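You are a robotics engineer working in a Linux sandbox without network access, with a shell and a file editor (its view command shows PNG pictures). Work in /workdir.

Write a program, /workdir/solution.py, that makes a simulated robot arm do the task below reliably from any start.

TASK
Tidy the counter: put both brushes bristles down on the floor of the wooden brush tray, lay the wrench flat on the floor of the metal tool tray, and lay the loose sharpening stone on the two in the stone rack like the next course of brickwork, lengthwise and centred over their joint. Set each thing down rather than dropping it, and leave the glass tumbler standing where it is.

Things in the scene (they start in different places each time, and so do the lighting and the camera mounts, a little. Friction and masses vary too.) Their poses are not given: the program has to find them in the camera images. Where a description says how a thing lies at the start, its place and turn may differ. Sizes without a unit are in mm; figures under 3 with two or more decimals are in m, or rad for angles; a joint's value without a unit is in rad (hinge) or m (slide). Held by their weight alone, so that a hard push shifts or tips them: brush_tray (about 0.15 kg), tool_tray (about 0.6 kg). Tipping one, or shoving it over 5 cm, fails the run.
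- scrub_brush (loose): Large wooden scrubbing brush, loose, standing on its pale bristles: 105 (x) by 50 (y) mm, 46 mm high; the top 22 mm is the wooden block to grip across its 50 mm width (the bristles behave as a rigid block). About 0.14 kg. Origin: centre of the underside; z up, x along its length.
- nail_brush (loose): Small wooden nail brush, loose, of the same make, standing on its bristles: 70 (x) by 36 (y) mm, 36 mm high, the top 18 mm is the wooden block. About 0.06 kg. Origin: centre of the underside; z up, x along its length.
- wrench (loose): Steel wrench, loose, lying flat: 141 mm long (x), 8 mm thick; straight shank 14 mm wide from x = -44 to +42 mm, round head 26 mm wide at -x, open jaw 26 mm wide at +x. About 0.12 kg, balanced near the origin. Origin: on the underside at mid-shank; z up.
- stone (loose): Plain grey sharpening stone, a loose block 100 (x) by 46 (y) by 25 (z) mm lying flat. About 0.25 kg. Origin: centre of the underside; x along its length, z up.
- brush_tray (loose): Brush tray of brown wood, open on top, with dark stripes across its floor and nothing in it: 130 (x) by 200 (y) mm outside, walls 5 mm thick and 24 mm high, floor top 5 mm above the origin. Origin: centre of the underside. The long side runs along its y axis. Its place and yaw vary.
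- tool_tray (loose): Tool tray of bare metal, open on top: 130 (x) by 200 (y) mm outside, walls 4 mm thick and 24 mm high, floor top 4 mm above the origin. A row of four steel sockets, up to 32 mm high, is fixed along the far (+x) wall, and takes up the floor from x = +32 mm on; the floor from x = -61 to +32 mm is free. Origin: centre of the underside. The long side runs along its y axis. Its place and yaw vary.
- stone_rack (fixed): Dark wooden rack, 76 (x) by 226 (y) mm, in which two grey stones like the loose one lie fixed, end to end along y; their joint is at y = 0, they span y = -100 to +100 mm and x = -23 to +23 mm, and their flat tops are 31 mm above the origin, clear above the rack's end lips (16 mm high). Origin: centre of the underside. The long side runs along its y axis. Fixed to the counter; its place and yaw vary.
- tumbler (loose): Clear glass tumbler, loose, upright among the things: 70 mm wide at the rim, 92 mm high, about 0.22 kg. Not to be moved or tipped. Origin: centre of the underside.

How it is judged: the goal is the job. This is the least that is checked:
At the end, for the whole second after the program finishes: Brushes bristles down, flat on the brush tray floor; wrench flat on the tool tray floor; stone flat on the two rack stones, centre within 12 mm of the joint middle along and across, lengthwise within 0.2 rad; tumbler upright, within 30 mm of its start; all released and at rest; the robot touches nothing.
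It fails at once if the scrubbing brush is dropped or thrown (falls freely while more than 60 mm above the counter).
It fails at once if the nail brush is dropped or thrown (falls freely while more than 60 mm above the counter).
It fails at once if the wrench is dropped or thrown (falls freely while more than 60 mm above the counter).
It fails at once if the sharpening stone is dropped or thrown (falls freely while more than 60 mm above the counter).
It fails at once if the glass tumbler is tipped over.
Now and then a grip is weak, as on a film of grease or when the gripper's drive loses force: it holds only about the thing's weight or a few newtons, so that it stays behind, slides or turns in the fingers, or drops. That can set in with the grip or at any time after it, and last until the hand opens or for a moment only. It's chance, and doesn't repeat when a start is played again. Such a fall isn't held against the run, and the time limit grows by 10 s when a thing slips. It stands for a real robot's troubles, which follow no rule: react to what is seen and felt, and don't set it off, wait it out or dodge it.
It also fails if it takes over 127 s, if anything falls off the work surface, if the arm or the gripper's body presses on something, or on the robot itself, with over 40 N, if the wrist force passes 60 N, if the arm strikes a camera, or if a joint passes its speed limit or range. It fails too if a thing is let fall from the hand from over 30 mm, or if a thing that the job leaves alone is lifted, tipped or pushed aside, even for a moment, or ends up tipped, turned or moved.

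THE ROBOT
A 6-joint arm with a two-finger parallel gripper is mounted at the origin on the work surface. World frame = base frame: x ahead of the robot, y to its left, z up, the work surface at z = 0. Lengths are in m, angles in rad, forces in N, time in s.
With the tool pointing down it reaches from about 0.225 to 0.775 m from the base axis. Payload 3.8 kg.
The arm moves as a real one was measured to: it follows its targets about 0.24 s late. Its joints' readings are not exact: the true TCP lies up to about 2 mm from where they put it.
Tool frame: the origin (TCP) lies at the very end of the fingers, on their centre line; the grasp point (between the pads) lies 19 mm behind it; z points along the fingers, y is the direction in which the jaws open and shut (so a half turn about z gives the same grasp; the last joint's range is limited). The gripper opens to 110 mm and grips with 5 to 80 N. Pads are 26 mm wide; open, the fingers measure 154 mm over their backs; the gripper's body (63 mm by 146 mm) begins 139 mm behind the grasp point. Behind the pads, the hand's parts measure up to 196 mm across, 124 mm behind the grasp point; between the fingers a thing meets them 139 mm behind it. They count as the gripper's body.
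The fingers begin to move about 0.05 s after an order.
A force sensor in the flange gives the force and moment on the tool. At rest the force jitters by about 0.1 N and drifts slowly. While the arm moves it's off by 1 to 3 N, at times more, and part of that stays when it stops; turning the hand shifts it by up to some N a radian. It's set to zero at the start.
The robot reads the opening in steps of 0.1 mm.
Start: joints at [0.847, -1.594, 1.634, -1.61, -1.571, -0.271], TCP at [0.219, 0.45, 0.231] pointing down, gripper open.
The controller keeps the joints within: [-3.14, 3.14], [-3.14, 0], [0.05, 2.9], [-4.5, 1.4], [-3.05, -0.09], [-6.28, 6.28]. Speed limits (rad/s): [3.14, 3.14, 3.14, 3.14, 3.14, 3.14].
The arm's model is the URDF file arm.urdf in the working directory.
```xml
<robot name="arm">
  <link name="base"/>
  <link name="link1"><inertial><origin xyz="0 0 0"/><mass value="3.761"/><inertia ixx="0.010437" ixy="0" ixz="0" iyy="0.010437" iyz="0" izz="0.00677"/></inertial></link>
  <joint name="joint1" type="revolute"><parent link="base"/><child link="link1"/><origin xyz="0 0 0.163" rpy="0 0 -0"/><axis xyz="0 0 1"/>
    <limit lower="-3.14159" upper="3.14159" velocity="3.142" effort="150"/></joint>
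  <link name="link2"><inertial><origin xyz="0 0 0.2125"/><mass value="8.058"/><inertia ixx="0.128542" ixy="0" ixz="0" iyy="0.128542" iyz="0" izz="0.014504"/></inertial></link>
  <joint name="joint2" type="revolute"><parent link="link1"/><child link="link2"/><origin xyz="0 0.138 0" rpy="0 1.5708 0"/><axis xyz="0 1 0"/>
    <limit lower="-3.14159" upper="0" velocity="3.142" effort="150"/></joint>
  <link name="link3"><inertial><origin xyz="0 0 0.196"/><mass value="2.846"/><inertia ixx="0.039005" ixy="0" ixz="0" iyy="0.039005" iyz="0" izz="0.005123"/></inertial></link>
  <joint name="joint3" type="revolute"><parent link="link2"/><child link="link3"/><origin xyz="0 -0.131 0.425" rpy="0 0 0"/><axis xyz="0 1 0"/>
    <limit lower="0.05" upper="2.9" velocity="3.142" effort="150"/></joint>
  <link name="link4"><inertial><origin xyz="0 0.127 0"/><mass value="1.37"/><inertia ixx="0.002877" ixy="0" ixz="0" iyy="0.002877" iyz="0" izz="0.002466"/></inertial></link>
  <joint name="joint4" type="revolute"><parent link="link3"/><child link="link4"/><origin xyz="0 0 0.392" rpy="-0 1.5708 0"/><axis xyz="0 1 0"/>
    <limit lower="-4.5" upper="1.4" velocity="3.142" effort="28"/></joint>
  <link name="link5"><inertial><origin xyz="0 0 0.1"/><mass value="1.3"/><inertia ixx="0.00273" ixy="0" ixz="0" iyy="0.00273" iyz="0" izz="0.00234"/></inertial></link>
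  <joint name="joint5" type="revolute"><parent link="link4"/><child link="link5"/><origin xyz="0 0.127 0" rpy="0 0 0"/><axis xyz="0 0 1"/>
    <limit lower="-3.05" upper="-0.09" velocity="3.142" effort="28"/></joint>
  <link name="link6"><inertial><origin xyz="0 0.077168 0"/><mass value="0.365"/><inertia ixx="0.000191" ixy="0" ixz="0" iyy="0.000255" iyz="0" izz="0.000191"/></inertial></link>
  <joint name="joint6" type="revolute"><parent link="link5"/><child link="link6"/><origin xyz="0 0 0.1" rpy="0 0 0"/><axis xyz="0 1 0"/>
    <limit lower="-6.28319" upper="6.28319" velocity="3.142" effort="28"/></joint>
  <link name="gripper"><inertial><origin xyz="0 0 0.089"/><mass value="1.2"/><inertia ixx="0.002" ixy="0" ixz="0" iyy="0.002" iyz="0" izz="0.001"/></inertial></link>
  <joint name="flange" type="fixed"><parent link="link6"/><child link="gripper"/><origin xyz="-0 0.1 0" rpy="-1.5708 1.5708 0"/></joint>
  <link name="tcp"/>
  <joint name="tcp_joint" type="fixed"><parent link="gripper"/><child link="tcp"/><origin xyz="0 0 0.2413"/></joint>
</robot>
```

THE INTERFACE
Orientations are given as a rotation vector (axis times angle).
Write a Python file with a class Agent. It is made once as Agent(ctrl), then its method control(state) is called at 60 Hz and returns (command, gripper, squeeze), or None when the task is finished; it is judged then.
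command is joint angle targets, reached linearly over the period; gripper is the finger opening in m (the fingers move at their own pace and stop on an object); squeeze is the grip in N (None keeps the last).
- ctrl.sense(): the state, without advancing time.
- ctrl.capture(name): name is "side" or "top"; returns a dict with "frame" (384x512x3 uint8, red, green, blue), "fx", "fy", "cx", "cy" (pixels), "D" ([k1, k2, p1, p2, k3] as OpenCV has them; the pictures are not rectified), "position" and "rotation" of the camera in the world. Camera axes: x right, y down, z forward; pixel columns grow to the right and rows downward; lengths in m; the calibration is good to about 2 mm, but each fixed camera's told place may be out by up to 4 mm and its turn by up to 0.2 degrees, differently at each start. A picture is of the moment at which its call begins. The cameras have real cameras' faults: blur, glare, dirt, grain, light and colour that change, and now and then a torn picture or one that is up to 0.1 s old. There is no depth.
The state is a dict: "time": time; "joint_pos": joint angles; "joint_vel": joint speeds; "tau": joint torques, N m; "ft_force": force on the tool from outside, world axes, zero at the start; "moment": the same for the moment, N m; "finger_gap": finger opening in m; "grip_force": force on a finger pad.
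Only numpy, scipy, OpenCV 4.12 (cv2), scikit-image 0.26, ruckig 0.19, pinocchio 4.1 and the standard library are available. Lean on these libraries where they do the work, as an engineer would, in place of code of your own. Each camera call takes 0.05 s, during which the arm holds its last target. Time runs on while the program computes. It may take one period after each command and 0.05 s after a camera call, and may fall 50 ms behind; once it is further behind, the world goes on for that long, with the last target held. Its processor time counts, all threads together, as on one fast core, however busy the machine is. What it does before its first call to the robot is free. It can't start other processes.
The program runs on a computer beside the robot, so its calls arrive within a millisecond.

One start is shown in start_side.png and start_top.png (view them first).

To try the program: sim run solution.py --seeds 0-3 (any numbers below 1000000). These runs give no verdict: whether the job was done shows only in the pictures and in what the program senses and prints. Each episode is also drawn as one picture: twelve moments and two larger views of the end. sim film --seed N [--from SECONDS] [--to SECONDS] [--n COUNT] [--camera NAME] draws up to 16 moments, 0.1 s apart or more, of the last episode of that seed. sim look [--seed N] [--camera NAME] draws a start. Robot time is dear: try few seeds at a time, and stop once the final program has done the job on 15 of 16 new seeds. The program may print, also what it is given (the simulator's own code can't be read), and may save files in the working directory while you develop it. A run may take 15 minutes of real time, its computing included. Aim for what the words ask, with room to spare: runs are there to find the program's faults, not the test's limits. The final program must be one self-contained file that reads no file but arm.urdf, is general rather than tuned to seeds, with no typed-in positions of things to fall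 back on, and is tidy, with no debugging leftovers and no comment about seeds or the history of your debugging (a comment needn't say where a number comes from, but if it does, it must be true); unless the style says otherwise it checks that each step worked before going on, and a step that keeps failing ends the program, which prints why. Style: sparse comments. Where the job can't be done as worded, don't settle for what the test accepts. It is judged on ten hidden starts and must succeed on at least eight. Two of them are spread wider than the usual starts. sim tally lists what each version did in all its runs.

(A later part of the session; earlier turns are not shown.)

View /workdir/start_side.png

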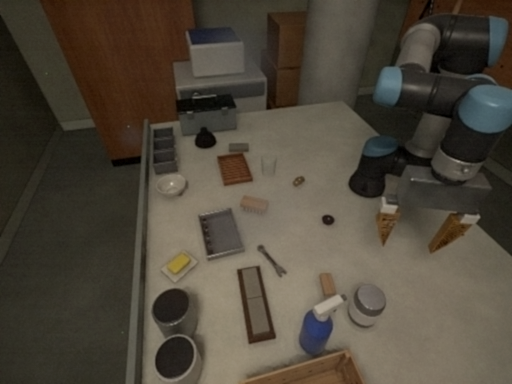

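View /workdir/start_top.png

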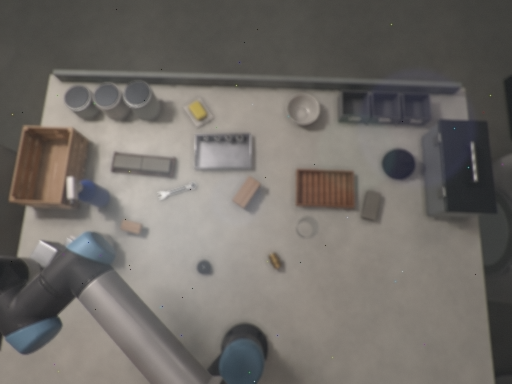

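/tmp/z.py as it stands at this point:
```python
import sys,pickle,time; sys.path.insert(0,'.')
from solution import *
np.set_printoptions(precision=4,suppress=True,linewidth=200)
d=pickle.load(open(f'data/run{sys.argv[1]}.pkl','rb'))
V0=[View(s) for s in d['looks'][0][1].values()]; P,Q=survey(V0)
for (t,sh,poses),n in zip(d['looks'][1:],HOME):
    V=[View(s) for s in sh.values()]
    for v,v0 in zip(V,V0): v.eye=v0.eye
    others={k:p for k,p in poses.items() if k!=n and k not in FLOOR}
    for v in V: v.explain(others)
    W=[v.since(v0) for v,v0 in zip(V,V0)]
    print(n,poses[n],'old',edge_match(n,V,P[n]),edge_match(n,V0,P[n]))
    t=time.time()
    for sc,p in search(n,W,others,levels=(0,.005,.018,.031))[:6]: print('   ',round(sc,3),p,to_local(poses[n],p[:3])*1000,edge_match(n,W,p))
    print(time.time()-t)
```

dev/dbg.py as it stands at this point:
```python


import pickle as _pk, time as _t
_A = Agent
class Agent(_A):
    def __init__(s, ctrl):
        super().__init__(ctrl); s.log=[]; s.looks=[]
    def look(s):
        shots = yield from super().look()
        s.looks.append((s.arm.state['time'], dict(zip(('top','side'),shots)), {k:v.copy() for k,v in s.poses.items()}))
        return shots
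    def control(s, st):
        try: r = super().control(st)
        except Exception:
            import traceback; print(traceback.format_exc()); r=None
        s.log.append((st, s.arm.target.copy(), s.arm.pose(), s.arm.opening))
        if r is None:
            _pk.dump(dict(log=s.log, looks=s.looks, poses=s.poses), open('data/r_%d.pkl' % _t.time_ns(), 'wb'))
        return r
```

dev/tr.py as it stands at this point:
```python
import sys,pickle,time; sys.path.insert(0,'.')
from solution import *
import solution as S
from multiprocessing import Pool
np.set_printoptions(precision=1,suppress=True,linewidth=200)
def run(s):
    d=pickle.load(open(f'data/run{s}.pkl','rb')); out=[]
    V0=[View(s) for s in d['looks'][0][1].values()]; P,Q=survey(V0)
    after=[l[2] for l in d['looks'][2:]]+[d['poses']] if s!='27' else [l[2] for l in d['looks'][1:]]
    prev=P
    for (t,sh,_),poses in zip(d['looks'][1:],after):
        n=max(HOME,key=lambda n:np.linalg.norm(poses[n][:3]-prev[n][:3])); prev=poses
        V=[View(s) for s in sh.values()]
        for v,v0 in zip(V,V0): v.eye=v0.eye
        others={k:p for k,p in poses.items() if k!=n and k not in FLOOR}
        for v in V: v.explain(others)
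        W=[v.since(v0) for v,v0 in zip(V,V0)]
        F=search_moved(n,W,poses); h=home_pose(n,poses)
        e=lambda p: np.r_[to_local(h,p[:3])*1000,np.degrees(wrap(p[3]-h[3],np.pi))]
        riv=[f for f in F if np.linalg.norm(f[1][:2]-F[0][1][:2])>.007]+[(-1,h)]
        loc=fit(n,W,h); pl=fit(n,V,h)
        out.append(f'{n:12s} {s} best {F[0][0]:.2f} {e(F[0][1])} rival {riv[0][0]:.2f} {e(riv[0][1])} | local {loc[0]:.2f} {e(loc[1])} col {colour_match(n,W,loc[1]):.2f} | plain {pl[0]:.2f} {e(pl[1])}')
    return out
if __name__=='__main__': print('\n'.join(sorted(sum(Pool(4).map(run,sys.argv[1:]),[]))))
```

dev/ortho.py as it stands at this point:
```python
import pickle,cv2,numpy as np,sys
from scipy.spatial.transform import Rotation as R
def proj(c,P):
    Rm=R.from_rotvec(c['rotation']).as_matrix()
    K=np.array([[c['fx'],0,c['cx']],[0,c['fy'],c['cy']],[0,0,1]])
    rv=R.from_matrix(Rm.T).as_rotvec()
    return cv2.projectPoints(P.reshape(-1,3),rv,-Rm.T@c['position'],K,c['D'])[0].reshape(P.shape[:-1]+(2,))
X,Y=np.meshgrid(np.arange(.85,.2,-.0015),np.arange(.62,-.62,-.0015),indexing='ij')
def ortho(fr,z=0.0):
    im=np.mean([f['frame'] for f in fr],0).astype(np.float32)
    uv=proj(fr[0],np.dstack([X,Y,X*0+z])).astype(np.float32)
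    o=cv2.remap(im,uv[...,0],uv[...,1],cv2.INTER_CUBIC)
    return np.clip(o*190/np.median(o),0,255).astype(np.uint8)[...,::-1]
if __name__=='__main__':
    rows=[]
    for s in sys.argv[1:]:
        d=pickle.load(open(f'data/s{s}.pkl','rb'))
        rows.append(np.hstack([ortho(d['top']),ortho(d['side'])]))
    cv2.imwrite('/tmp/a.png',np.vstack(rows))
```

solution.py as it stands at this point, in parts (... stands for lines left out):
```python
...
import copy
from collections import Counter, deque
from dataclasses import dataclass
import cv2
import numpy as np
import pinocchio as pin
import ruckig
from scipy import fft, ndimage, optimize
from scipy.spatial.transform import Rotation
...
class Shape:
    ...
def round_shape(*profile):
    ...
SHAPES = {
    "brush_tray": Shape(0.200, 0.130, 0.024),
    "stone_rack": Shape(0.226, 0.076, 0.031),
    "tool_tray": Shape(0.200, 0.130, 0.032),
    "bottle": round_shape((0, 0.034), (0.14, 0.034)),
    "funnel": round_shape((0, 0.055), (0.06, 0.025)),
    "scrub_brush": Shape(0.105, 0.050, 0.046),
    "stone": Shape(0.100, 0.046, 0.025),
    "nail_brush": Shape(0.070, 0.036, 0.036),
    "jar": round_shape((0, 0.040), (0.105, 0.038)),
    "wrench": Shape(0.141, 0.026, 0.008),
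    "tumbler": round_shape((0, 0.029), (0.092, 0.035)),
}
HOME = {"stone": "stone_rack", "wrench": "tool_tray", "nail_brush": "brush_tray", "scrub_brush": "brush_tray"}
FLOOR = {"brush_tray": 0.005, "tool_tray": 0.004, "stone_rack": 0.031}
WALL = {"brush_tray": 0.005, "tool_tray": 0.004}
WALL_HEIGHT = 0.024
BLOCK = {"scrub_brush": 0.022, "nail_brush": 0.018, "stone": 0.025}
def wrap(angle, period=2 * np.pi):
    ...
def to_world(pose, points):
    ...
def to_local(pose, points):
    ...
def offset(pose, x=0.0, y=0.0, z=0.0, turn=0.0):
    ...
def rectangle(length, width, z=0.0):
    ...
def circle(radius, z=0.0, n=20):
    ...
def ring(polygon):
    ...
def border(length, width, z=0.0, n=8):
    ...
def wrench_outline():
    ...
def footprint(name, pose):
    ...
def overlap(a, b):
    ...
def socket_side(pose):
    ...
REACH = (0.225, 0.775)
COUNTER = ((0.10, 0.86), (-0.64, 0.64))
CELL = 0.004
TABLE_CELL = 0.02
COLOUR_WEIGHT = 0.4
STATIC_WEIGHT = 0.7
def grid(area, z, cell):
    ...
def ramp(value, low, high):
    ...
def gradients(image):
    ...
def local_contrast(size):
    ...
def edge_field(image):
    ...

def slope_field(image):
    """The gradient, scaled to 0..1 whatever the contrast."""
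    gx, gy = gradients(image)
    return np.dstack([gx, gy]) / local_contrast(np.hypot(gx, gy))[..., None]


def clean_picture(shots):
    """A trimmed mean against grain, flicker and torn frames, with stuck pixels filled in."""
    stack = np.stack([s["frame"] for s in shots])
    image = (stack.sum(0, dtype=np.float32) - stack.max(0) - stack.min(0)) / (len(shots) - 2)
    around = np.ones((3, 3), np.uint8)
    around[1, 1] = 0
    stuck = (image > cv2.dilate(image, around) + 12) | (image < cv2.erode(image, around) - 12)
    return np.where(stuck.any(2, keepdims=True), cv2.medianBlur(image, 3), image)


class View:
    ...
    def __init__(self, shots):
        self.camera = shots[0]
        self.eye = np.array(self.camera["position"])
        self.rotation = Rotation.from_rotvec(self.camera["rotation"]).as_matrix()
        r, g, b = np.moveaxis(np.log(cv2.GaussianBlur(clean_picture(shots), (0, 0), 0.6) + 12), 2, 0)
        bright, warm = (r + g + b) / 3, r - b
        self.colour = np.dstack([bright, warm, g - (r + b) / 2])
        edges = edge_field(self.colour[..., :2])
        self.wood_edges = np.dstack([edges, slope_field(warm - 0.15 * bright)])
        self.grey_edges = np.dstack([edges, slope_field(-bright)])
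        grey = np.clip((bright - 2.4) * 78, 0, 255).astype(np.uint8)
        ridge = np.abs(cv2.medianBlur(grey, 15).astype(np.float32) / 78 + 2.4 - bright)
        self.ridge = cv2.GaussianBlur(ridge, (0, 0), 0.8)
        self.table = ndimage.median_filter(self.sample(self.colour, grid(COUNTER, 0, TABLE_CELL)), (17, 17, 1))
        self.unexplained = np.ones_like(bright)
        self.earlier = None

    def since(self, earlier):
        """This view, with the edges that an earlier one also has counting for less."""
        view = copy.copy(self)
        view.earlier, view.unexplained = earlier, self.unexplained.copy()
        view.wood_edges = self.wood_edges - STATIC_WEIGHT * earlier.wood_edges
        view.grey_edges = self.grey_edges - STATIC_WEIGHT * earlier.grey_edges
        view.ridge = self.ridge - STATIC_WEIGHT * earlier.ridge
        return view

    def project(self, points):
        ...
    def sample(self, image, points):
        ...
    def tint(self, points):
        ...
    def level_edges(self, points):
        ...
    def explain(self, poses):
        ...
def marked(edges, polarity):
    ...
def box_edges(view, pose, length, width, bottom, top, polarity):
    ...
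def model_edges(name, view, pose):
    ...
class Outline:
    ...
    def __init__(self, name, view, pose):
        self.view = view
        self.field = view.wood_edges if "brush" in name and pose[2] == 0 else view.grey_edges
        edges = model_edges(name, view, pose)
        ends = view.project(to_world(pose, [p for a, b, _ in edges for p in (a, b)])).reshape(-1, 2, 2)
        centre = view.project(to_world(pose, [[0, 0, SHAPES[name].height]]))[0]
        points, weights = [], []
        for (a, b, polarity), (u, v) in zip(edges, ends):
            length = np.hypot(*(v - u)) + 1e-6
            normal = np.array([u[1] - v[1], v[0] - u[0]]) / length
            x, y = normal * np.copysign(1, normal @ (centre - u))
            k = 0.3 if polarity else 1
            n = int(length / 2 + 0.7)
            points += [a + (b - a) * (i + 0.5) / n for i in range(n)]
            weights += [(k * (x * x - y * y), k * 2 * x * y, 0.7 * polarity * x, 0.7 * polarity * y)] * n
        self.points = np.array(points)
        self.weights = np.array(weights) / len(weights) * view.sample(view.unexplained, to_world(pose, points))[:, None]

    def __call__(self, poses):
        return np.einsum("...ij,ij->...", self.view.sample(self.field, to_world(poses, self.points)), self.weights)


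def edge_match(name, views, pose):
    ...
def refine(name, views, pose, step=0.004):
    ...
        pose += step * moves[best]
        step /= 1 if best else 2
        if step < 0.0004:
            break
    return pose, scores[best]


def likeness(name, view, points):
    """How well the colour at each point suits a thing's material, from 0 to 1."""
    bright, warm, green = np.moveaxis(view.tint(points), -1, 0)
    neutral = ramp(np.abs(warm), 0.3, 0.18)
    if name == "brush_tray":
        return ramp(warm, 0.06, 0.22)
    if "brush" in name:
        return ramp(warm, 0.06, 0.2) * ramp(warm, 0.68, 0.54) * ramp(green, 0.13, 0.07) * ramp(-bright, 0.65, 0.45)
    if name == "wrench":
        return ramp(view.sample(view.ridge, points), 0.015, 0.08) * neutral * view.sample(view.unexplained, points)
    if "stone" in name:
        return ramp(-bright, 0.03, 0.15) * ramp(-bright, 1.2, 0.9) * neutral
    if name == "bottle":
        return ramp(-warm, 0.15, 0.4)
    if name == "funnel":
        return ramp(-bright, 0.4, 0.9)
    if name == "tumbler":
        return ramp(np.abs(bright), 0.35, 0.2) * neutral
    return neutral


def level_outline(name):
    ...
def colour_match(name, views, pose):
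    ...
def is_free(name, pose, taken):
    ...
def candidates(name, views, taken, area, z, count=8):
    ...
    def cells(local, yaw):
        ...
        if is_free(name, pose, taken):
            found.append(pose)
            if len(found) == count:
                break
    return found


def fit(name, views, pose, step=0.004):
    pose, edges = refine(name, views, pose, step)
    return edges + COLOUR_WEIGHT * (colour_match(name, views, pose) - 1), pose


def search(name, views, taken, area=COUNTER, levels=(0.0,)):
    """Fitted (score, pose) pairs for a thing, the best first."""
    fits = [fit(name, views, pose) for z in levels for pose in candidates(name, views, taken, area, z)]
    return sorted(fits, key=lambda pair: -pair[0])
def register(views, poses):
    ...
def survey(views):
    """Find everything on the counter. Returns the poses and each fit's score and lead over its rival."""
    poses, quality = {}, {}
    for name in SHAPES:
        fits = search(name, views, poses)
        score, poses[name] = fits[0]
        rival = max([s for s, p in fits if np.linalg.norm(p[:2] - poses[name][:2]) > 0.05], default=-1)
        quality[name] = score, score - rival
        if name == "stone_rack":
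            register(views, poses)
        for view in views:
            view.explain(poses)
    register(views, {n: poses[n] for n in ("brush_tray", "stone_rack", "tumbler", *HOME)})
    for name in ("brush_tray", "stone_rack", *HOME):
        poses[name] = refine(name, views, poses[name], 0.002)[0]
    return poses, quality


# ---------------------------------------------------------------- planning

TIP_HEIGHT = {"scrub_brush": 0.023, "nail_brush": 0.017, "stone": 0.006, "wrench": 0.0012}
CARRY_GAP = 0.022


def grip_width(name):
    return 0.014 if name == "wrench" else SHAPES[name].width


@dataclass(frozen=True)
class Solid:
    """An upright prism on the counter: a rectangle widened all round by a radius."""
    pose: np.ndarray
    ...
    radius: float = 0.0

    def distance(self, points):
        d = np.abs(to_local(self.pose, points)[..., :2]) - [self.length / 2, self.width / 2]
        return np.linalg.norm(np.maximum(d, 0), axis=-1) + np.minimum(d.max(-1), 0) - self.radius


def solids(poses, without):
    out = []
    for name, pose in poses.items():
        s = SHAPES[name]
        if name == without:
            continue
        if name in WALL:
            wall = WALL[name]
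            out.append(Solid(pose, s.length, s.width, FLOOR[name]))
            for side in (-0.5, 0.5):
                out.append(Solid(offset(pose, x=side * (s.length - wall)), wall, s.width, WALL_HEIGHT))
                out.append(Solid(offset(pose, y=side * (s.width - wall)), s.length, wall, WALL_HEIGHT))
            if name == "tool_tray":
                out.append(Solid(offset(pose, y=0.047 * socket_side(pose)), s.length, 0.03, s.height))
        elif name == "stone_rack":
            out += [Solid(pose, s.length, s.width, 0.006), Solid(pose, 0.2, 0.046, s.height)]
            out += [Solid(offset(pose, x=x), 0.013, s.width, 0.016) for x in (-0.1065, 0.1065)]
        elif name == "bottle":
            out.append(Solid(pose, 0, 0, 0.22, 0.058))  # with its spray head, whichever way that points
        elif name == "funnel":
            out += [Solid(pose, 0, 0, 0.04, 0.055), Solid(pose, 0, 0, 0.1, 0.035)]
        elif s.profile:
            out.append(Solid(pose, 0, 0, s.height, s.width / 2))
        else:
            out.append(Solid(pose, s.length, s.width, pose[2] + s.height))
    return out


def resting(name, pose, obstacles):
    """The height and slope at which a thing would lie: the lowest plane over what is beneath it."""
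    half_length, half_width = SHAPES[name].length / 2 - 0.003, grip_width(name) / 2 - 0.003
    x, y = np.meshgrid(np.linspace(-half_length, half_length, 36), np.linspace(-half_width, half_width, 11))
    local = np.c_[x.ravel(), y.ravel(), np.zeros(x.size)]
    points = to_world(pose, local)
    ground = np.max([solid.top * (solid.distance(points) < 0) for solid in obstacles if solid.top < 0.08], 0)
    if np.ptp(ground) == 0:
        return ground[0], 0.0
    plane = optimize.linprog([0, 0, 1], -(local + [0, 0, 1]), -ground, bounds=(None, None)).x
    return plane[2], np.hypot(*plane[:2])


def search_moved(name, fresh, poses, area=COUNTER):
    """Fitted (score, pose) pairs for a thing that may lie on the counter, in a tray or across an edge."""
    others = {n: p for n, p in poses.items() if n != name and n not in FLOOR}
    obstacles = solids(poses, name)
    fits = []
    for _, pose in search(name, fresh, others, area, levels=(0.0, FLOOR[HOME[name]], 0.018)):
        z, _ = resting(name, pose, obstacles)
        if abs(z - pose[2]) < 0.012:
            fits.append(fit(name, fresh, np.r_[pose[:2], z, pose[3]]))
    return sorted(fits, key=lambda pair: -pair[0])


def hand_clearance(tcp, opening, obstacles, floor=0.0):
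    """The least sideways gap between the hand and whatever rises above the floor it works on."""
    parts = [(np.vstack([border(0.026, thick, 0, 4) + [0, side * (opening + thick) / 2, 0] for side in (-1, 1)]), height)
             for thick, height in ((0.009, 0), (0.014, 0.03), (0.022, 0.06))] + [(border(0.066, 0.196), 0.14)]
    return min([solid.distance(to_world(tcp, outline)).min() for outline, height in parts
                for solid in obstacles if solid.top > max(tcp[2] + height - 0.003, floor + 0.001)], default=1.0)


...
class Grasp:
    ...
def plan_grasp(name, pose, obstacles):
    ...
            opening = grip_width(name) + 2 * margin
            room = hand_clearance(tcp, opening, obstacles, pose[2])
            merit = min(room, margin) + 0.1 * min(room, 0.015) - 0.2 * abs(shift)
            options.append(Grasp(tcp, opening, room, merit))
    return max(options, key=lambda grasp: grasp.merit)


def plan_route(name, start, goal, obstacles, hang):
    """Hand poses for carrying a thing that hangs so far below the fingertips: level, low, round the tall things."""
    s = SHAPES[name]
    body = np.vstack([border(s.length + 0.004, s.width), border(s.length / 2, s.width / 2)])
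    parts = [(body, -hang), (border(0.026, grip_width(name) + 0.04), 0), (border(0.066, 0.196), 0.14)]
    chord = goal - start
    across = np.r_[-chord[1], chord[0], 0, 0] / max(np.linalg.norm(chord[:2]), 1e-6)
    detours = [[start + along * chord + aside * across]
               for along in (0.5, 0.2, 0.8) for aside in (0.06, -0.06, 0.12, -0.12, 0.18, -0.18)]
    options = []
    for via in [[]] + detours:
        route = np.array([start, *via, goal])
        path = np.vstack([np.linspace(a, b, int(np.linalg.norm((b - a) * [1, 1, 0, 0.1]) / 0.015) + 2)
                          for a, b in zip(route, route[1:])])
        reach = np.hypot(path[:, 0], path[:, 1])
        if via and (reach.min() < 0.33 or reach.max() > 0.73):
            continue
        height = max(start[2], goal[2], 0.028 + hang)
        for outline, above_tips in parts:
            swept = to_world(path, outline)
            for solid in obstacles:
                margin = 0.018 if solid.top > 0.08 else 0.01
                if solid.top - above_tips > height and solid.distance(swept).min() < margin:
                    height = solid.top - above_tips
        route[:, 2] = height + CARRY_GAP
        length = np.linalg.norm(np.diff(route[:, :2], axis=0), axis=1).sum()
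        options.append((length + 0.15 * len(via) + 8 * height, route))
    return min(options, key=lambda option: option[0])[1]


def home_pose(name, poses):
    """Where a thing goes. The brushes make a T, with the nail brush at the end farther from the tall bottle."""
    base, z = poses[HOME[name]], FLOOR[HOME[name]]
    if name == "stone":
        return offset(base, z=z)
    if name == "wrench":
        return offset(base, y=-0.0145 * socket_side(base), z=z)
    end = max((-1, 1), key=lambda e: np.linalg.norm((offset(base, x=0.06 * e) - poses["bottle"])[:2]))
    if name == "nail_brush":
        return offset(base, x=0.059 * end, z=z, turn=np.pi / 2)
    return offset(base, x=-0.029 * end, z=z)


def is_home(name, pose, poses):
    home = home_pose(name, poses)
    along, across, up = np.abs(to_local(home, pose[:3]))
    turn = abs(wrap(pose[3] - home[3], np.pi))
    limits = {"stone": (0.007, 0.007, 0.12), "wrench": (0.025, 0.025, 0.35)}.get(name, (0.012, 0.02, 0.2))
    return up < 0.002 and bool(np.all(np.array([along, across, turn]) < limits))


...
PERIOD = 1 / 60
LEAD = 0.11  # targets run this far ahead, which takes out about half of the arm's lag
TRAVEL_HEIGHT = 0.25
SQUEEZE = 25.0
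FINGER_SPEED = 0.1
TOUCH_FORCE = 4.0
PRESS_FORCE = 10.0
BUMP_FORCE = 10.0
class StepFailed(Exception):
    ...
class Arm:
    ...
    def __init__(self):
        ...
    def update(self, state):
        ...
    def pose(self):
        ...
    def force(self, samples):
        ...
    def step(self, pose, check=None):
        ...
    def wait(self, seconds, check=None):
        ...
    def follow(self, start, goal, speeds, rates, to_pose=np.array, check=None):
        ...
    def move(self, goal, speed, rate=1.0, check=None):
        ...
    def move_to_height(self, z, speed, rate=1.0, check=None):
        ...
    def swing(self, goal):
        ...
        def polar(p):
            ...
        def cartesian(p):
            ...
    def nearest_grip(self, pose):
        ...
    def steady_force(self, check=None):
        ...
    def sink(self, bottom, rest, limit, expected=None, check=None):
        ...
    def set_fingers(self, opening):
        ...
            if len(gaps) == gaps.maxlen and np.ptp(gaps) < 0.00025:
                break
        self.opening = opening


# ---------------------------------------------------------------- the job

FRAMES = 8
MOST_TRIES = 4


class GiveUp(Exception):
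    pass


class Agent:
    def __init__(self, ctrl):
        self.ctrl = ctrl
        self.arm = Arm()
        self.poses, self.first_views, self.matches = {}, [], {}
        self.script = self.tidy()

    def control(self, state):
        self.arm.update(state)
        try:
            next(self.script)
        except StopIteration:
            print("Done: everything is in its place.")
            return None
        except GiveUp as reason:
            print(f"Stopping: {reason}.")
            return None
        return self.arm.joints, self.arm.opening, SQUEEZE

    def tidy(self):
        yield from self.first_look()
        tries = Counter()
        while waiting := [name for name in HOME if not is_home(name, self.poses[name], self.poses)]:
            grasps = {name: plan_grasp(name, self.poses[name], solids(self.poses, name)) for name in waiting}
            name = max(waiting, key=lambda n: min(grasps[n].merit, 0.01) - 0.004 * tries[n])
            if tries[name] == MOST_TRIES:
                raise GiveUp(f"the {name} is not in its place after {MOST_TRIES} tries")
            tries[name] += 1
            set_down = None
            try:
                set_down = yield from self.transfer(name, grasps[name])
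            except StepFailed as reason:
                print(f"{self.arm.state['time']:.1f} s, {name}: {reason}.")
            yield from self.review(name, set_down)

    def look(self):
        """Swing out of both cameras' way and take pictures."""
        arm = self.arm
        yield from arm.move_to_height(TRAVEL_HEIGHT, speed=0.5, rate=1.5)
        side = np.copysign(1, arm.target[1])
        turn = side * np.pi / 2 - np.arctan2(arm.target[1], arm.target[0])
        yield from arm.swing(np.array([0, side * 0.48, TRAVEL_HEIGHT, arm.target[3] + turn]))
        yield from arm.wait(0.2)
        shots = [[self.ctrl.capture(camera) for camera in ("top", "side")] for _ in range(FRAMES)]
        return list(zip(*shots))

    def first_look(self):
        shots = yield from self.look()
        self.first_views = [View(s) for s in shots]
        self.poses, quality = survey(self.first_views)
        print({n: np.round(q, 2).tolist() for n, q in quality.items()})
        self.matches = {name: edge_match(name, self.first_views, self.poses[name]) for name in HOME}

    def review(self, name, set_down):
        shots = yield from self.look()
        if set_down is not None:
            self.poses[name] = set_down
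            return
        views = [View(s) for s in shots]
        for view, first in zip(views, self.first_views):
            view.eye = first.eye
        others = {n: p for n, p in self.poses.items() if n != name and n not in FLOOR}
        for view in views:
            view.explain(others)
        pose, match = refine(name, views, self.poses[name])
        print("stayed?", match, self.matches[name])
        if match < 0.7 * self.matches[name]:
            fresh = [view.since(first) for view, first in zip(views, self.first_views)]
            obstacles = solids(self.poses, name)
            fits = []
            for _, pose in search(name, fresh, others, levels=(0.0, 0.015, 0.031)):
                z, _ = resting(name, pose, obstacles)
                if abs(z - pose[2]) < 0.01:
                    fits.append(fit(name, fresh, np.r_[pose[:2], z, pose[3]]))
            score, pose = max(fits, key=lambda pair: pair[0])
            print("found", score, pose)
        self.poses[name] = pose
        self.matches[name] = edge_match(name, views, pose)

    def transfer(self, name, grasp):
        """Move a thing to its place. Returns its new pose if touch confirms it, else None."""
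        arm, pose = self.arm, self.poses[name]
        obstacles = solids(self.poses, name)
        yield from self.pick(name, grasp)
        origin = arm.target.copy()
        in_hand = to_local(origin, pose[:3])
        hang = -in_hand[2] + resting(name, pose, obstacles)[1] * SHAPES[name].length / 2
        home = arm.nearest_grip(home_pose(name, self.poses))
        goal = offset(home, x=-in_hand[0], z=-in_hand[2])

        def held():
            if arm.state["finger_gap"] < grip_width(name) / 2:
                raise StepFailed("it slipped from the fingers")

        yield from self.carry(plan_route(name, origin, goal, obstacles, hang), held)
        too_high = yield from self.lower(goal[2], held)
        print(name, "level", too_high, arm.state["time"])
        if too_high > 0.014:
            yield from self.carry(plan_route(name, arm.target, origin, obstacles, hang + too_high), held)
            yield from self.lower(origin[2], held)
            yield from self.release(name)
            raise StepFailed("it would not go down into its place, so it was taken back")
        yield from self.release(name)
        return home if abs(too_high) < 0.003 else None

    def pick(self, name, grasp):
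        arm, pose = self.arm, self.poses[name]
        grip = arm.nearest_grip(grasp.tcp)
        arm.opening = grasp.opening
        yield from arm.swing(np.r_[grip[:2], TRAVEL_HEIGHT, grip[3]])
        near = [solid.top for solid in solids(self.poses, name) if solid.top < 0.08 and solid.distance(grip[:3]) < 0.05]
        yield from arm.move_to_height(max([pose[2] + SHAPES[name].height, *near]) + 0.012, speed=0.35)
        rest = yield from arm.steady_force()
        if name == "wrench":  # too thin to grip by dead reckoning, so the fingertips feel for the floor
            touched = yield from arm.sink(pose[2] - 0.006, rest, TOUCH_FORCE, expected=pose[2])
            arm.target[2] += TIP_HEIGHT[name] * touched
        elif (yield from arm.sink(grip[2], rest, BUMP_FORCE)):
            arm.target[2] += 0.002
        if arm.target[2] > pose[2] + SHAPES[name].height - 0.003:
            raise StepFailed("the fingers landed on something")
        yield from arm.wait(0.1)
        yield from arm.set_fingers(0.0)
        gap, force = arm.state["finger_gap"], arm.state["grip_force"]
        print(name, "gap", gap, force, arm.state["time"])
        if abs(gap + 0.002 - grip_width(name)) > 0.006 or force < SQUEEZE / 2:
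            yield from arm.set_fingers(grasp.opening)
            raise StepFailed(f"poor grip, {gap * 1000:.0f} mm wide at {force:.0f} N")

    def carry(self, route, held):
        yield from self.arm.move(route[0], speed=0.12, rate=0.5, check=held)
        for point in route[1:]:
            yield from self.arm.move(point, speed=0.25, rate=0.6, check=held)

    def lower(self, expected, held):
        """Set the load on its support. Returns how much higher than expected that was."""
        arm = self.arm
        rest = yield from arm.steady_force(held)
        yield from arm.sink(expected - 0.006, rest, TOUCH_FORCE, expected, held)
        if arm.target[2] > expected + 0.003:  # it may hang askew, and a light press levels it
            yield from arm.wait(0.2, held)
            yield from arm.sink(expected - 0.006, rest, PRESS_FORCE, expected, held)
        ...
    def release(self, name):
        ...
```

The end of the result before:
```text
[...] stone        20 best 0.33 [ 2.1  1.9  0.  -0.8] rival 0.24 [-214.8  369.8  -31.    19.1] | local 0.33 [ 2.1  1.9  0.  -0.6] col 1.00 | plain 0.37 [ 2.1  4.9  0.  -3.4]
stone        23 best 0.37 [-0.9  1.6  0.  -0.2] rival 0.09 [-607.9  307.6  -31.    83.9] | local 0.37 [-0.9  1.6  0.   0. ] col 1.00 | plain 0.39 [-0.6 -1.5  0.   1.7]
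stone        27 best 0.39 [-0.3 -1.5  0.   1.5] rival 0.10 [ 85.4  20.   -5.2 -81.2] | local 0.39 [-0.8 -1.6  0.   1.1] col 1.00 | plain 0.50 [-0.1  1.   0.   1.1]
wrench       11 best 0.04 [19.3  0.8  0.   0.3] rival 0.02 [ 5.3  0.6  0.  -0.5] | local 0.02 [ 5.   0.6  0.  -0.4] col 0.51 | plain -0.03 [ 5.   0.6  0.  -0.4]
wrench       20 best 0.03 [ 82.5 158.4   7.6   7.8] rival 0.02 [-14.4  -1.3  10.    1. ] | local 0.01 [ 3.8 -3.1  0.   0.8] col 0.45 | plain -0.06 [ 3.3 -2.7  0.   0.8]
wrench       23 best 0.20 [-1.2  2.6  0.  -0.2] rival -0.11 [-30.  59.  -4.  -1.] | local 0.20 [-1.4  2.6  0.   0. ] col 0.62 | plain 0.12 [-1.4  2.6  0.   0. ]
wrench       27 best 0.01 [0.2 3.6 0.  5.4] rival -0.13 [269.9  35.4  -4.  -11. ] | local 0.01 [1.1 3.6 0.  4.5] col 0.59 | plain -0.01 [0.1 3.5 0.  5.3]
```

```bash
cd /workdir; python - <<'E'
s=open('solution.py').read()
s=s.replace('''def clean_picture''','''def narrow_marks(image, window):
    """How far each pixel stands out from its neighbourhood's median."""
    low, scale = image.min(), 255 / (np.ptp(image) + 1e-6)
    median = cv2.medianBlur(np.rint((image - low) * scale).astype(np.uint8), window) / scale + low
    return cv2.GaussianBlur(np.abs(median - image).astype(np.float32), (0, 0), 0.8)


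def clean_picture''')
a=s.index("        grey = np.clip((bright"); b=s.index("        self.table =")
s=s[:a]+"        self.ridge = narrow_marks(bright, 15)\n"+s[b:]
a=s.index("        view.wood_edges = self.wood_edges - "); b=s.index("        return view\n")
s=s[:a]+'''        difference = self.colour - earlier.colour
        change = narrow_marks(difference[..., 0], 41) + narrow_marks(difference[..., 1], 41)
        view.changed = ramp(cv2.dilate(change, np.ones((11, 11))), 0.02, 0.06)
        view.ridge = 1.5 * np.minimum(narrow_marks(difference[..., 0], 15), 2 * self.ridge)
'''+s[b:]
s=s.replace('"""This view, with the edges that an earlier one also has counting for less."""','"""This view, with what an earlier one also shows counting for less."""')
s=s.replace("        self.earlier = None\n","        self.changed = np.ones_like(bright)\n        self.earlier = None\n")
s=s.replace('''        self.field = view.wood_edges if "brush" in name and pose[2] == 0 else view.grey_edges
''','''        self.kind = "wood" if "brush" in name and pose[2] == 0 else "grey"
''')
s=s.replace('''        self.wood_edges = np.dstack([edges, slope_field(warm - 0.15 * bright)])
        self.grey_edges = np.dstack([edges, slope_field(-bright)])
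''','''        self.edges = {"wood": np.dstack([edges, slope_field(warm - 0.15 * bright)]),
                      "grey": np.dstack([edges, slope_field(-bright)])}
''')
s=s.replace('''        return np.einsum("...ij,ij->...", self.view.sample(self.field, to_world(poses, self.points)), self.weights)
''','''        points = to_world(poses, self.points)

        def agreement(view):
            return np.einsum("...ij,ij->...i", self.view.sample(view.edges[self.kind], points), self.weights)

        score = agreement(self.view)
        if self.view.earlier:
            score -= STATIC_WEIGHT * np.maximum(agreement(self.view.earlier), 0)
        return score.sum(-1)
''')
s=s.replace('''def likeness(name, view, points):
    """How well the colour at each point suits a thing's material, from 0 to 1."""
''','''def likeness(name, view, points):
    """How well each point suits a thing, from 0 to 1."""
    return material_likeness(name, view, points) * view.sample(view.changed, points)


def material_likeness(name, view, points):
''')
open('solution.py','w').write(s)
E
export OMP_NUM_THREADS=1; python dev/tr.py 27 20 11 23
```

```text
nail_brush   11 best 0.52 [1.2 1.2 0.  0.4] rival -0.06 [ 21.7 -13.5   0.  -81.9] | local 0.51 [1.4 1.6 0.  0.8] col 0.66 | plain 0.58 [1.4 2.1 0.  0. ]
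nail_brush   20 best 0.62 [ 0.8  2.5  0.  -0.9] rival -0.06 [ 19.9 -13.6   0.  -87.2] | local 0.62 [ 0.6  2.5  0.  -1.6] col 0.99 | plain 0.69 [ 0.6  3.   0.  -2.5]
nail_brush   23 best 0.65 [-0.6  3.4  0.   1. ] rival -0.01 [-22.9 -11.6   0.   78.3] | local 0.65 [-0.5  3.5  0.   0.8] col 0.99 | plain 0.69 [-0.5  4.   0.   0.8]
nail_brush   27 best 0.47 [-0.7  1.   0.  -0.1] rival -0.02 [16.3 19.   0.  89.5] | local 0.47 [-1.   1.5  0.   0. ] col 0.96 | plain 0.61 [-1.   0.5  0.   0. ]
scrub_brush  11 best 0.55 [-1.7  3.7  0.  -0. ] rival 0.21 [-13.7   4.    0.   -0. ] | local 0.54 [-1.7  3.9  0.   0. ] col 0.89 | plain 0.55 [-2.2  3.9  0.   0. ]
scrub_brush  20 best 0.59 [-2.5  1.2  0.  -0.1] rival 0.09 [20.   0.   9.8 -0.1] | local 0.57 [-2.5  1.1  0.   0. ] col 0.99 | plain 0.60 [-3.   1.1  0.   0. ]
scrub_brush  23 best 0.45 [-4.8  0.2  0.  -1.1] rival -0.06 [30.7 -1.2 11.1 -1.6] | local 0.43 [-5.  -0.2  0.  -1.1] col 0.90 | plain 0.45 [-6.6  0.1  0.  -1.1]
scrub_brush  27 best 0.52 [-3.5 -0.8  0.  -1.7] rival 0.08 [22.5 -1.5 10.1 -1.7] | local 0.47 [-3.5 -0.9  0.  -1.1] col 0.76 | plain 0.51 [-3.  -0.9  0.  -1.1]
stone        11 best 0.12 [ 0.5  2.5  0.  -0.5] rival -0.07 [67.   0.4  0.  -3.4] | local 0.12 [ 0.5  2.5  0.  -0.6] col 0.71 | plain 0.22 [ 0.5  2.   0.  -0.6]
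stone        20 best 0.28 [ 2.1  2.4  0.  -0.2] rival 0.23 [-226.9  366.2  -31.    26.5] | local 0.28 [2.1 2.4 0.  0. ] col 1.00 | plain 0.37 [ 2.1  4.9  0.  -3.4]
stone        23 best 0.30 [-0.9  1.1  0.   0.2] rival -0.07 [69.7 -0.5  0.  -2.8] | local 0.30 [-0.9  1.1  0.   0. ] col 1.00 | plain 0.39 [-0.6 -1.5  0.   1.7]
stone        27 best 0.33 [-0.3 -1.5  0.   0.9] rival 0.16 [-43.9   1.7   0.   -6.4] | local 0.33 [-0.8 -1.6  0.   0.6] col 1.00 | plain 0.50 [-0.1  1.   0.   1.1]
wrench       11 best 0.06 [ 5.3  0.6  0.  -0.9] rival 0.05 [19.8  0.8  0.   0.3] | local 0.06 [ 4.5  0.6  0.  -0.8] col 0.64 | plain -0.01 [ 5.   0.6  0.  -0.4]
wrench       20 best 0.10 [ 3.4 -3.1  0.   0.6] rival 0.06 [-15.8  -1.5  10.3   1.4] | local 0.10 [ 3.3 -3.2  0.   0.4] col 0.73 | plain -0.05 [ 3.3 -2.7  0.   0.8]
wrench       23 best 0.22 [-0.7  2.6  0.   0.2] rival -0.00 [292.8  26.   -1.   -2.9] | local 0.22 [-0.9  2.5  0.   0.4] col 0.72 | plain 0.13 [-1.4  2.6  0.   0. ]
wrench       27 best 0.10 [0.2 3.6 0.  5.4] rival 0.07 [-17.    4.4   0.   -6.3] | local 0.10 [1.1 3.6 0.  4.5] col 0.84 | plain 0.00 [0.1 3.5 0.  5.3]
```

```bash
cd /workdir; python - <<'E'
s=open('solution.py').read()
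a=s.index("def search_moved"); b=s.index("def hand_clearance"); s=s[:a]+s[b:]
s=s.replace('''def fit(name, views, pose, step=0.004):
    pose, edges = refine(name, views, pose, step)
    return edges + COLOUR_WEIGHT * (colour_match(name, views, pose) - 1), pose
''','''def score_at(name, views, pose):
    return edge_match(name, views, pose) + COLOUR_WEIGHT * (colour_match(name, views, pose) - 1)


def fit(name, views, pose):
    pose, edges = refine(name, views, pose)
    return edges + COLOUR_WEIGHT * (colour_match(name, views, pose) - 1), pose
''')
s=s.replace('''        fits = search(name, views, poses)
''','''        fits = search(name, views, poses) or [(-1.0, np.zeros(4))]
''')
s=s.replace("def plan_route(name, start, goal, obstacles, hang):","def plan_route(name, start, goal, obstacles, hang, lowest):").replace("0.028 + hang","lowest + hang")
s=s.replace('''    return offset(base, x=-0.029 * end, z=z)
''','''    places = [offset(base, x=-0.029 * end, y=y, z=z) for y in (0, -0.014, 0.014)]
    bottle = solids({"bottle": poses["bottle"]})
    return max(places, key=lambda p: min(hand_clearance(offset(p, z=TIP_HEIGHT[name]), 0.06, bottle), 0.015))
''').replace("def solids(poses, without):","def solids(poses, without=None):")
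s=s.replace('''    limits = {"stone": (0.007, 0.007, 0.12), "wrench": (0.025, 0.025, 0.35)}.get(name, (0.012, 0.02, 0.2))
    return up < 0.002 and bool(np.all(np.array([along, across, turn]) < limits))
''','''    return up < 0.002 and bool(np.all(np.array([along, across, turn]) < LEEWAY[name]))
''')
s=s.replace("CARRY_GAP = 0.022\n",'''CARRY_GAP = 0.022
# Along, across and in yaw: a thing that is seen farther than this from its place is moved again.
LEEWAY = {"stone": (0.007, 0.007, 0.12), "wrench": (0.025, 0.025, 0.35),
          "scrub_brush": (0.01, 0.02, 0.15), "nail_brush": (0.02, 0.01, 0.2)}
''')
a=s.index("FRAMES = 8"); b=s.index("    def transfer")
s=s[:a]+'''FRAMES = 8
MOST_TRIES = 4
MOST_LOOKS = 3
LEAST_SCORE = -0.05
CLEAR_LEAD = 0.06


class GiveUp(Exception):
    pass


class Scene:
    """Where everything is believed to be."""

    def __init__(self, shots):
        self.first_views = [View(s) for s in shots]
        self.poses, quality = survey(self.first_views)
        self.first_poses = dict(self.poses)
        self.missing = [name for name in (*FLOOR, *HOME) if quality[name][0] < LEAST_SCORE]
        self.doubtful = [name for name, (_, lead) in quality.items() if lead < CLEAR_LEAD]

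    def waiting(self):
        return [name for name in HOME if not is_home(name, self.poses[name], self.poses)]

    def lowest_carry(self):
        """Above the small clutter; above the tall things too while their places are in doubt."""
        return 0.11 if {"tumbler", "jar", "funnel"} & set(self.doubtful) else 0.028

    def update(self, shots, lost):
        """Check all movable things in new pictures. Returns whether the lost one, if any, was found."""
        views = [View(s) for s in shots]
        for view, first in zip(views, self.first_views):
            view.eye = first.eye
        if lost:
            for name in WALL:
                self.confirm(name, *self.search_for(name, views))
            fits, _ = self.search_for(lost, views)
            if not fits or fits[0][0] < LEAST_SCORE:
                return False
            self.poses[lost] = fits[0][1]
        for name in HOME:
            if name != lost:
                self.confirm(name, *self.search_for(name, views))
        return True

    def confirm(self, name, fits, views):
        """Keep the believed pose unless the pictures clearly favour another."""
        believed = self.poses[name]
        distances = [np.linalg.norm((pose - believed)[:2]) + 0.04 * abs(wrap(pose[3] - believed[3], np.pi))
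                     for _, pose in fits]
        support = max([score_at(name, views, believed)] + [f[0] for f, d in zip(fits, distances) if d < 0.006])
        if fits and fits[0][0] > max(support + 0.07 + 2 * min(distances[0], 0.06), 0.1):
            self.poses[name] = fits[0][1]

    def search_for(self, name, views):
        """Fits for a thing, the best first, and the views that they were scored in."""
        others = {n: p for n, p in self.poses.items() if n != name and n not in FLOOR}
        for view in views:
            view.explain(others)
        first = self.first_poses[name]
        if name in WALL or edge_match(name, views, first) > 0.5 * edge_match(name, self.first_views, first):
            nearby = [(c - 0.16, c + 0.16) for c in first[:2]]
            fixtures = {n: self.poses[n] for n in FLOOR if n != name}
            return search(name, views, fixtures if name in WALL else others | fixtures, nearby), views
        fresh = [view.since(earlier) for view, earlier in zip(views, self.first_views)]
        obstacles = solids(self.poses, name)
        fits = []
        for _, pose in search(name, fresh, others, levels=(0.0, FLOOR[HOME[name]], 0.018)):
            z, _ = resting(name, pose, obstacles)
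            if abs(z - pose[2]) < 0.012:
                fits.append(fit(name, fresh, np.r_[pose[:2], z, pose[3]]))
        return sorted(fits, key=lambda pair: -pair[0]), fresh


class Agent:
    def __init__(self, ctrl):
        self.ctrl = ctrl
        self.arm = Arm()
        self.scene = None
        self.script = self.tidy()

    def control(self, state):
        self.arm.update(state)
        try:
            next(self.script)
        except StopIteration:
            print("Done: everything is in its place.")
            return None
        except GiveUp as reason:
            print(f"Stopping: {reason}.")
            return None
        return self.arm.joints, self.arm.opening, SQUEEZE

    def report(self, name, message):
        print(f"{self.arm.state['time']:.1f} s, {name}: {message}.")

    def tidy(self):
        yield from self.first_look()
        tries = Counter()
        while waiting := self.scene.waiting():
            poses = self.scene.poses
            grasps = {name: plan_grasp(name, poses[name], solids(poses, name)) for name in waiting}
            name = max(waiting, key=lambda n: min(grasps[n].merit, 0.01))
            if tries[name] == MOST_TRIES:
                raise GiveUp(f"the {name} is not in its place after {MOST_TRIES} tries")
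            tries[name] += 1
            try:
                poses[name] = yield from self.transfer(name, grasps[name])
                lost = None
            except StepFailed as reason:
                self.report(name, reason)
                lost = name
            yield from self.review(lost)
            self.report(name, "not in its place" if name in self.scene.waiting() else "in its place")

    def look(self):
        """Swing out of both cameras' way and take pictures."""
        arm = self.arm
        yield from arm.move_to_height(TRAVEL_HEIGHT, speed=0.5, rate=1.5)
        turn = np.pi / 2 - np.arctan2(arm.target[1], arm.target[0])
        yield from arm.swing(np.array([0, 0.48, TRAVEL_HEIGHT, arm.target[3] + turn]))
        yield from arm.wait(0.2)
        return [[self.ctrl.capture(camera) for camera in ("top", "side")] for _ in range(FRAMES)]

    def first_look(self):
        pairs = []
        for _ in range(MOST_LOOKS):
            pairs += yield from self.look()
            self.scene = Scene(zip(*pairs))
            if not self.scene.missing and not self.scene.doubtful:
                break
        if self.scene.missing:
            raise GiveUp(f"cannot see the {' or the '.join(self.scene.missing)}")

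    def review(self, lost):
        pairs = []
        for _ in range(MOST_LOOKS):
            pairs += yield from self.look()
            if self.scene.update(zip(*pairs), lost):
                return
        raise GiveUp(f"cannot find the {lost} again")

'''+s[b:]
a=s.index("    def transfer"); h,t=s[:a],s[a:]
t=t.replace("self.poses","self.scene.poses").replace('''Returns its new pose if touch confirms it, else None."""''','''Returns its new pose, as confirmed by touch."""''')
t=t.replace("plan_route(name, origin, goal, obstacles, hang), held","name, goal, hang, held").replace("plan_route(name, arm.target, origin, obstacles, hang + too_high), held","name, origin, hang + too_high, held")
t=t.replace('''        obstacles = solids(self.scene.poses, name)
''','').replace("resting(name, pose, obstacles)","resting(name, pose, solids(self.scene.poses, name))")
t=t.replace('''    def carry(self, route, held):
''','''    def carry(self, name, goal, hang, held):
        obstacles = solids(self.scene.poses, name)
        route = plan_route(name, self.arm.target, goal, obstacles, hang, self.scene.lowest_carry())
''')
t=t.replace('''        return home if abs(too_high) < 0.003 else None
''','''        if abs(too_high) > 0.003:
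            raise StepFailed(f"it came to rest {too_high * 1000:+.0f} mm from the expected height")
        return home
''')
t=t.replace('''        print(name, "level", too_high, arm.state["time"])\n''','').replace('''        print(name, "gap", gap, force, arm.state["time"])\n''','')
open('solution.py','w').write(h+t)
E
cat > dev/dbg.py <<'E'


import pickle as _pk, time as _t
_A = Agent
_c = Scene.confirm
def _confirm(s, name, fits, views):
    b = s.poses[name]; _c(s, name, fits, views)
    if b[2] > 0 and fits: s.__dict__.setdefault('seen', {})[name] = '%.2f %s' % (fits[0][0], (to_local(b, fits[0][1][:3])*1000).round(0))
    if s.poses[name] is not b: print('OVERRIDE', name, b.round(3), s.poses[name].round(3), fits[0][0], score_at(name, views, b))
Scene.confirm = _confirm
class Agent(_A):
    def __init__(s, ctrl):
        super().__init__(ctrl); s.log=[]; s.looks=[]; s.weak=False
    def look(s):
        pairs = yield from super().look()
        s.looks.append((s.arm.state['time'], dict(zip(('top','side'),zip(*pairs))), dict(s.scene.poses) if s.scene else {}))
        return pairs
    def lower(s, e, h):
        r = yield from super().lower(e, h)
        if abs(r) > .001: print('level', round(r*1000,1))
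        return r
    def control(s, st):
        try: r = super().control(st)
        except Exception:
            import traceback; print(traceback.format_exc()); r=None
        s.log.append((st, s.arm.target.copy(), s.arm.pose(), s.arm.opening))
        w = len(s.log)>3 and all(l[3]==0 and l[0]['grip_force']<15 for l in s.log[-3:]) 
        if w and not s.weak: print('weak', round(st['time'],2), st['grip_force'], st['finger_gap'])
        s.weak = w
        if r is None:
            print(getattr(s.scene,'seen',None), s.scene.doubtful)
            _pk.dump(dict(log=s.log, looks=s.looks, poses=s.scene.poses), open('data/r_%d.pkl' % _t.time_ns(), 'wb'))
        return r
E
cat > /tmp/z.py <<'E'
import sys,pickle,time; sys.path.insert(0,'.')
from solution import *
from multiprocessing import Pool
np.set_printoptions(precision=3,suppress=True,linewidth=200)
def run(s):
    d=pickle.load(open(f'data/run{s}.pkl','rb')); S=Scene(d['looks'][0][1].values())
    after=[l[2] for l in d['looks'][2:]]+[d['poses']] if s!='27' else [l[2] for l in d['looks'][1:]]
    o=[]
    for (t,sh,_),poses in zip(d['looks'][1:],after):
        n=max(HOME,key=lambda n:np.linalg.norm(poses[n][:3]-S.poses[n][:3])); t=time.time()
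        b=dict(S.poses); ok=S.update(sh.values(),n)
        o.append((s,n,ok,S.waiting(),[k for k in b if b[k] is not S.poses[k]],round(time.time()-t,1)))
    return o
for r in sum(Pool(4).map(run,['27','20','11','23']),[]): print(r)
for s in (28,23,33,12):
    d=pickle.load(open(f'data/s{s}.pkl','rb')); V=[View(d['top']),View(d['side'])]; P,Q=survey(V)
    T={n:P[n] for n in list(SHAPES)[:6]}
    for v in V: v.explain(T)
    for sc,p in search('stone',V,T)[:4]: print(s,round(sc,2),p,[Outline('stone',v,p)(p).round(2) for v in V],colour_match('stone',V,p).round(2))
E
OMP_NUM_THREADS=1 python /tmp/z.py
```

```text
('27', 'stone', True, ['wrench', 'nail_brush', 'scrub_brush'], ['stone'], 1.6)
('27', 'wrench', True, ['nail_brush', 'scrub_brush'], ['wrench'], 2.4)
('27', 'nail_brush', True, ['scrub_brush'], ['nail_brush'], 2.8)
('27', 'scrub_brush', True, [], ['scrub_brush'], 3.4)
('20', 'wrench', True, ['stone', 'nail_brush', 'scrub_brush'], ['wrench'], 1.7)
('20', 'nail_brush', True, ['stone', 'scrub_brush'], ['nail_brush'], 2.3)
('20', 'scrub_brush', True, ['stone'], ['scrub_brush'], 3.4)
('20', 'stone', True, [], ['stone'], 3.6)
('11', 'stone', True, ['wrench', 'nail_brush', 'scrub_brush'], ['stone'], 1.6)
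('11', 'wrench', True, ['nail_brush', 'scrub_brush'], ['wrench'], 2.6)
('11', 'nail_brush', True, ['scrub_brush'], ['nail_brush'], 3.2)
('11', 'scrub_brush', True, [], ['scrub_brush'], 3.9)
('23', 'stone', True, ['wrench', 'nail_brush', 'scrub_brush'], ['stone'], 1.7)
('23', 'wrench', True, ['nail_brush', 'scrub_brush'], ['wrench'], 2.7)
('23', 'nail_brush', True, ['scrub_brush'], ['nail_brush'], 3.1)
('23', 'scrub_brush', True, [], ['scrub_brush'], 3.7)
28 0.51 [0.417 0.431 0.    1.634] [np.float32(0.44), np.float32(0.57)] 1.0
28 0.51 [0.417 0.431 0.    1.634] [np.float32(0.44), np.float32(0.57)] 1.0
28 0.5 [0.417 0.431 0.    1.634] [np.float32(0.44), np.float32(0.57)] 1.0
28 0.4 [ 0.737 -0.036  0.     0.805] [np.float32(0.46), np.float32(0.3)] 0.99
23 0.43 [ 0.368 -0.433  0.     0.648] [np.float32(0.32), np.float32(0.58)] 0.93
23 0.42 [ 0.367 -0.433  0.     0.658] [np.float32(0.33), np.float32(0.57)] 0.93
23 0.28 [ 0.397 -0.638  0.    -0.03 ] [np.float32(0.4), np.float32(0.16)] 0.99
23 0.26 [ 0.78  -0.129  0.     0.58 ] [np.float32(0.31), np.float32(0.34)] 0.9
33 0.42 [ 0.448 -0.426  0.     0.473] [np.float32(0.31), np.float32(0.59)] 0.96
33 0.31 [ 0.454  0.514  0.    -0.07 ] [np.float32(0.48), np.float32(0.19)] 0.94
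33 0.27 [ 0.47   0.513  0.    -0.014] [np.float32(0.39), np.float32(0.21)] 0.93
33 0.24 [0.461 0.527 0.    2.482] [np.float32(0.24), np.float32(0.26)] 0.98
12 0.42 [0.396 0.14  0.    2.428] [np.float32(0.19), np.float32(0.64)] 1.0
12 0.24 [ 0.471 -0.575  0.     1.734] [np.float32(0.28), np.float32(0.21)] 1.0
12 0.24 [ 0.465 -0.576  0.     1.478] [np.float32(0.28), np.float32(0.19)] 1.0
12 0.23 [ 0.464 -0.576  0.     1.442] [np.float32(0.27), np.float32(0.19)] 1.0
```

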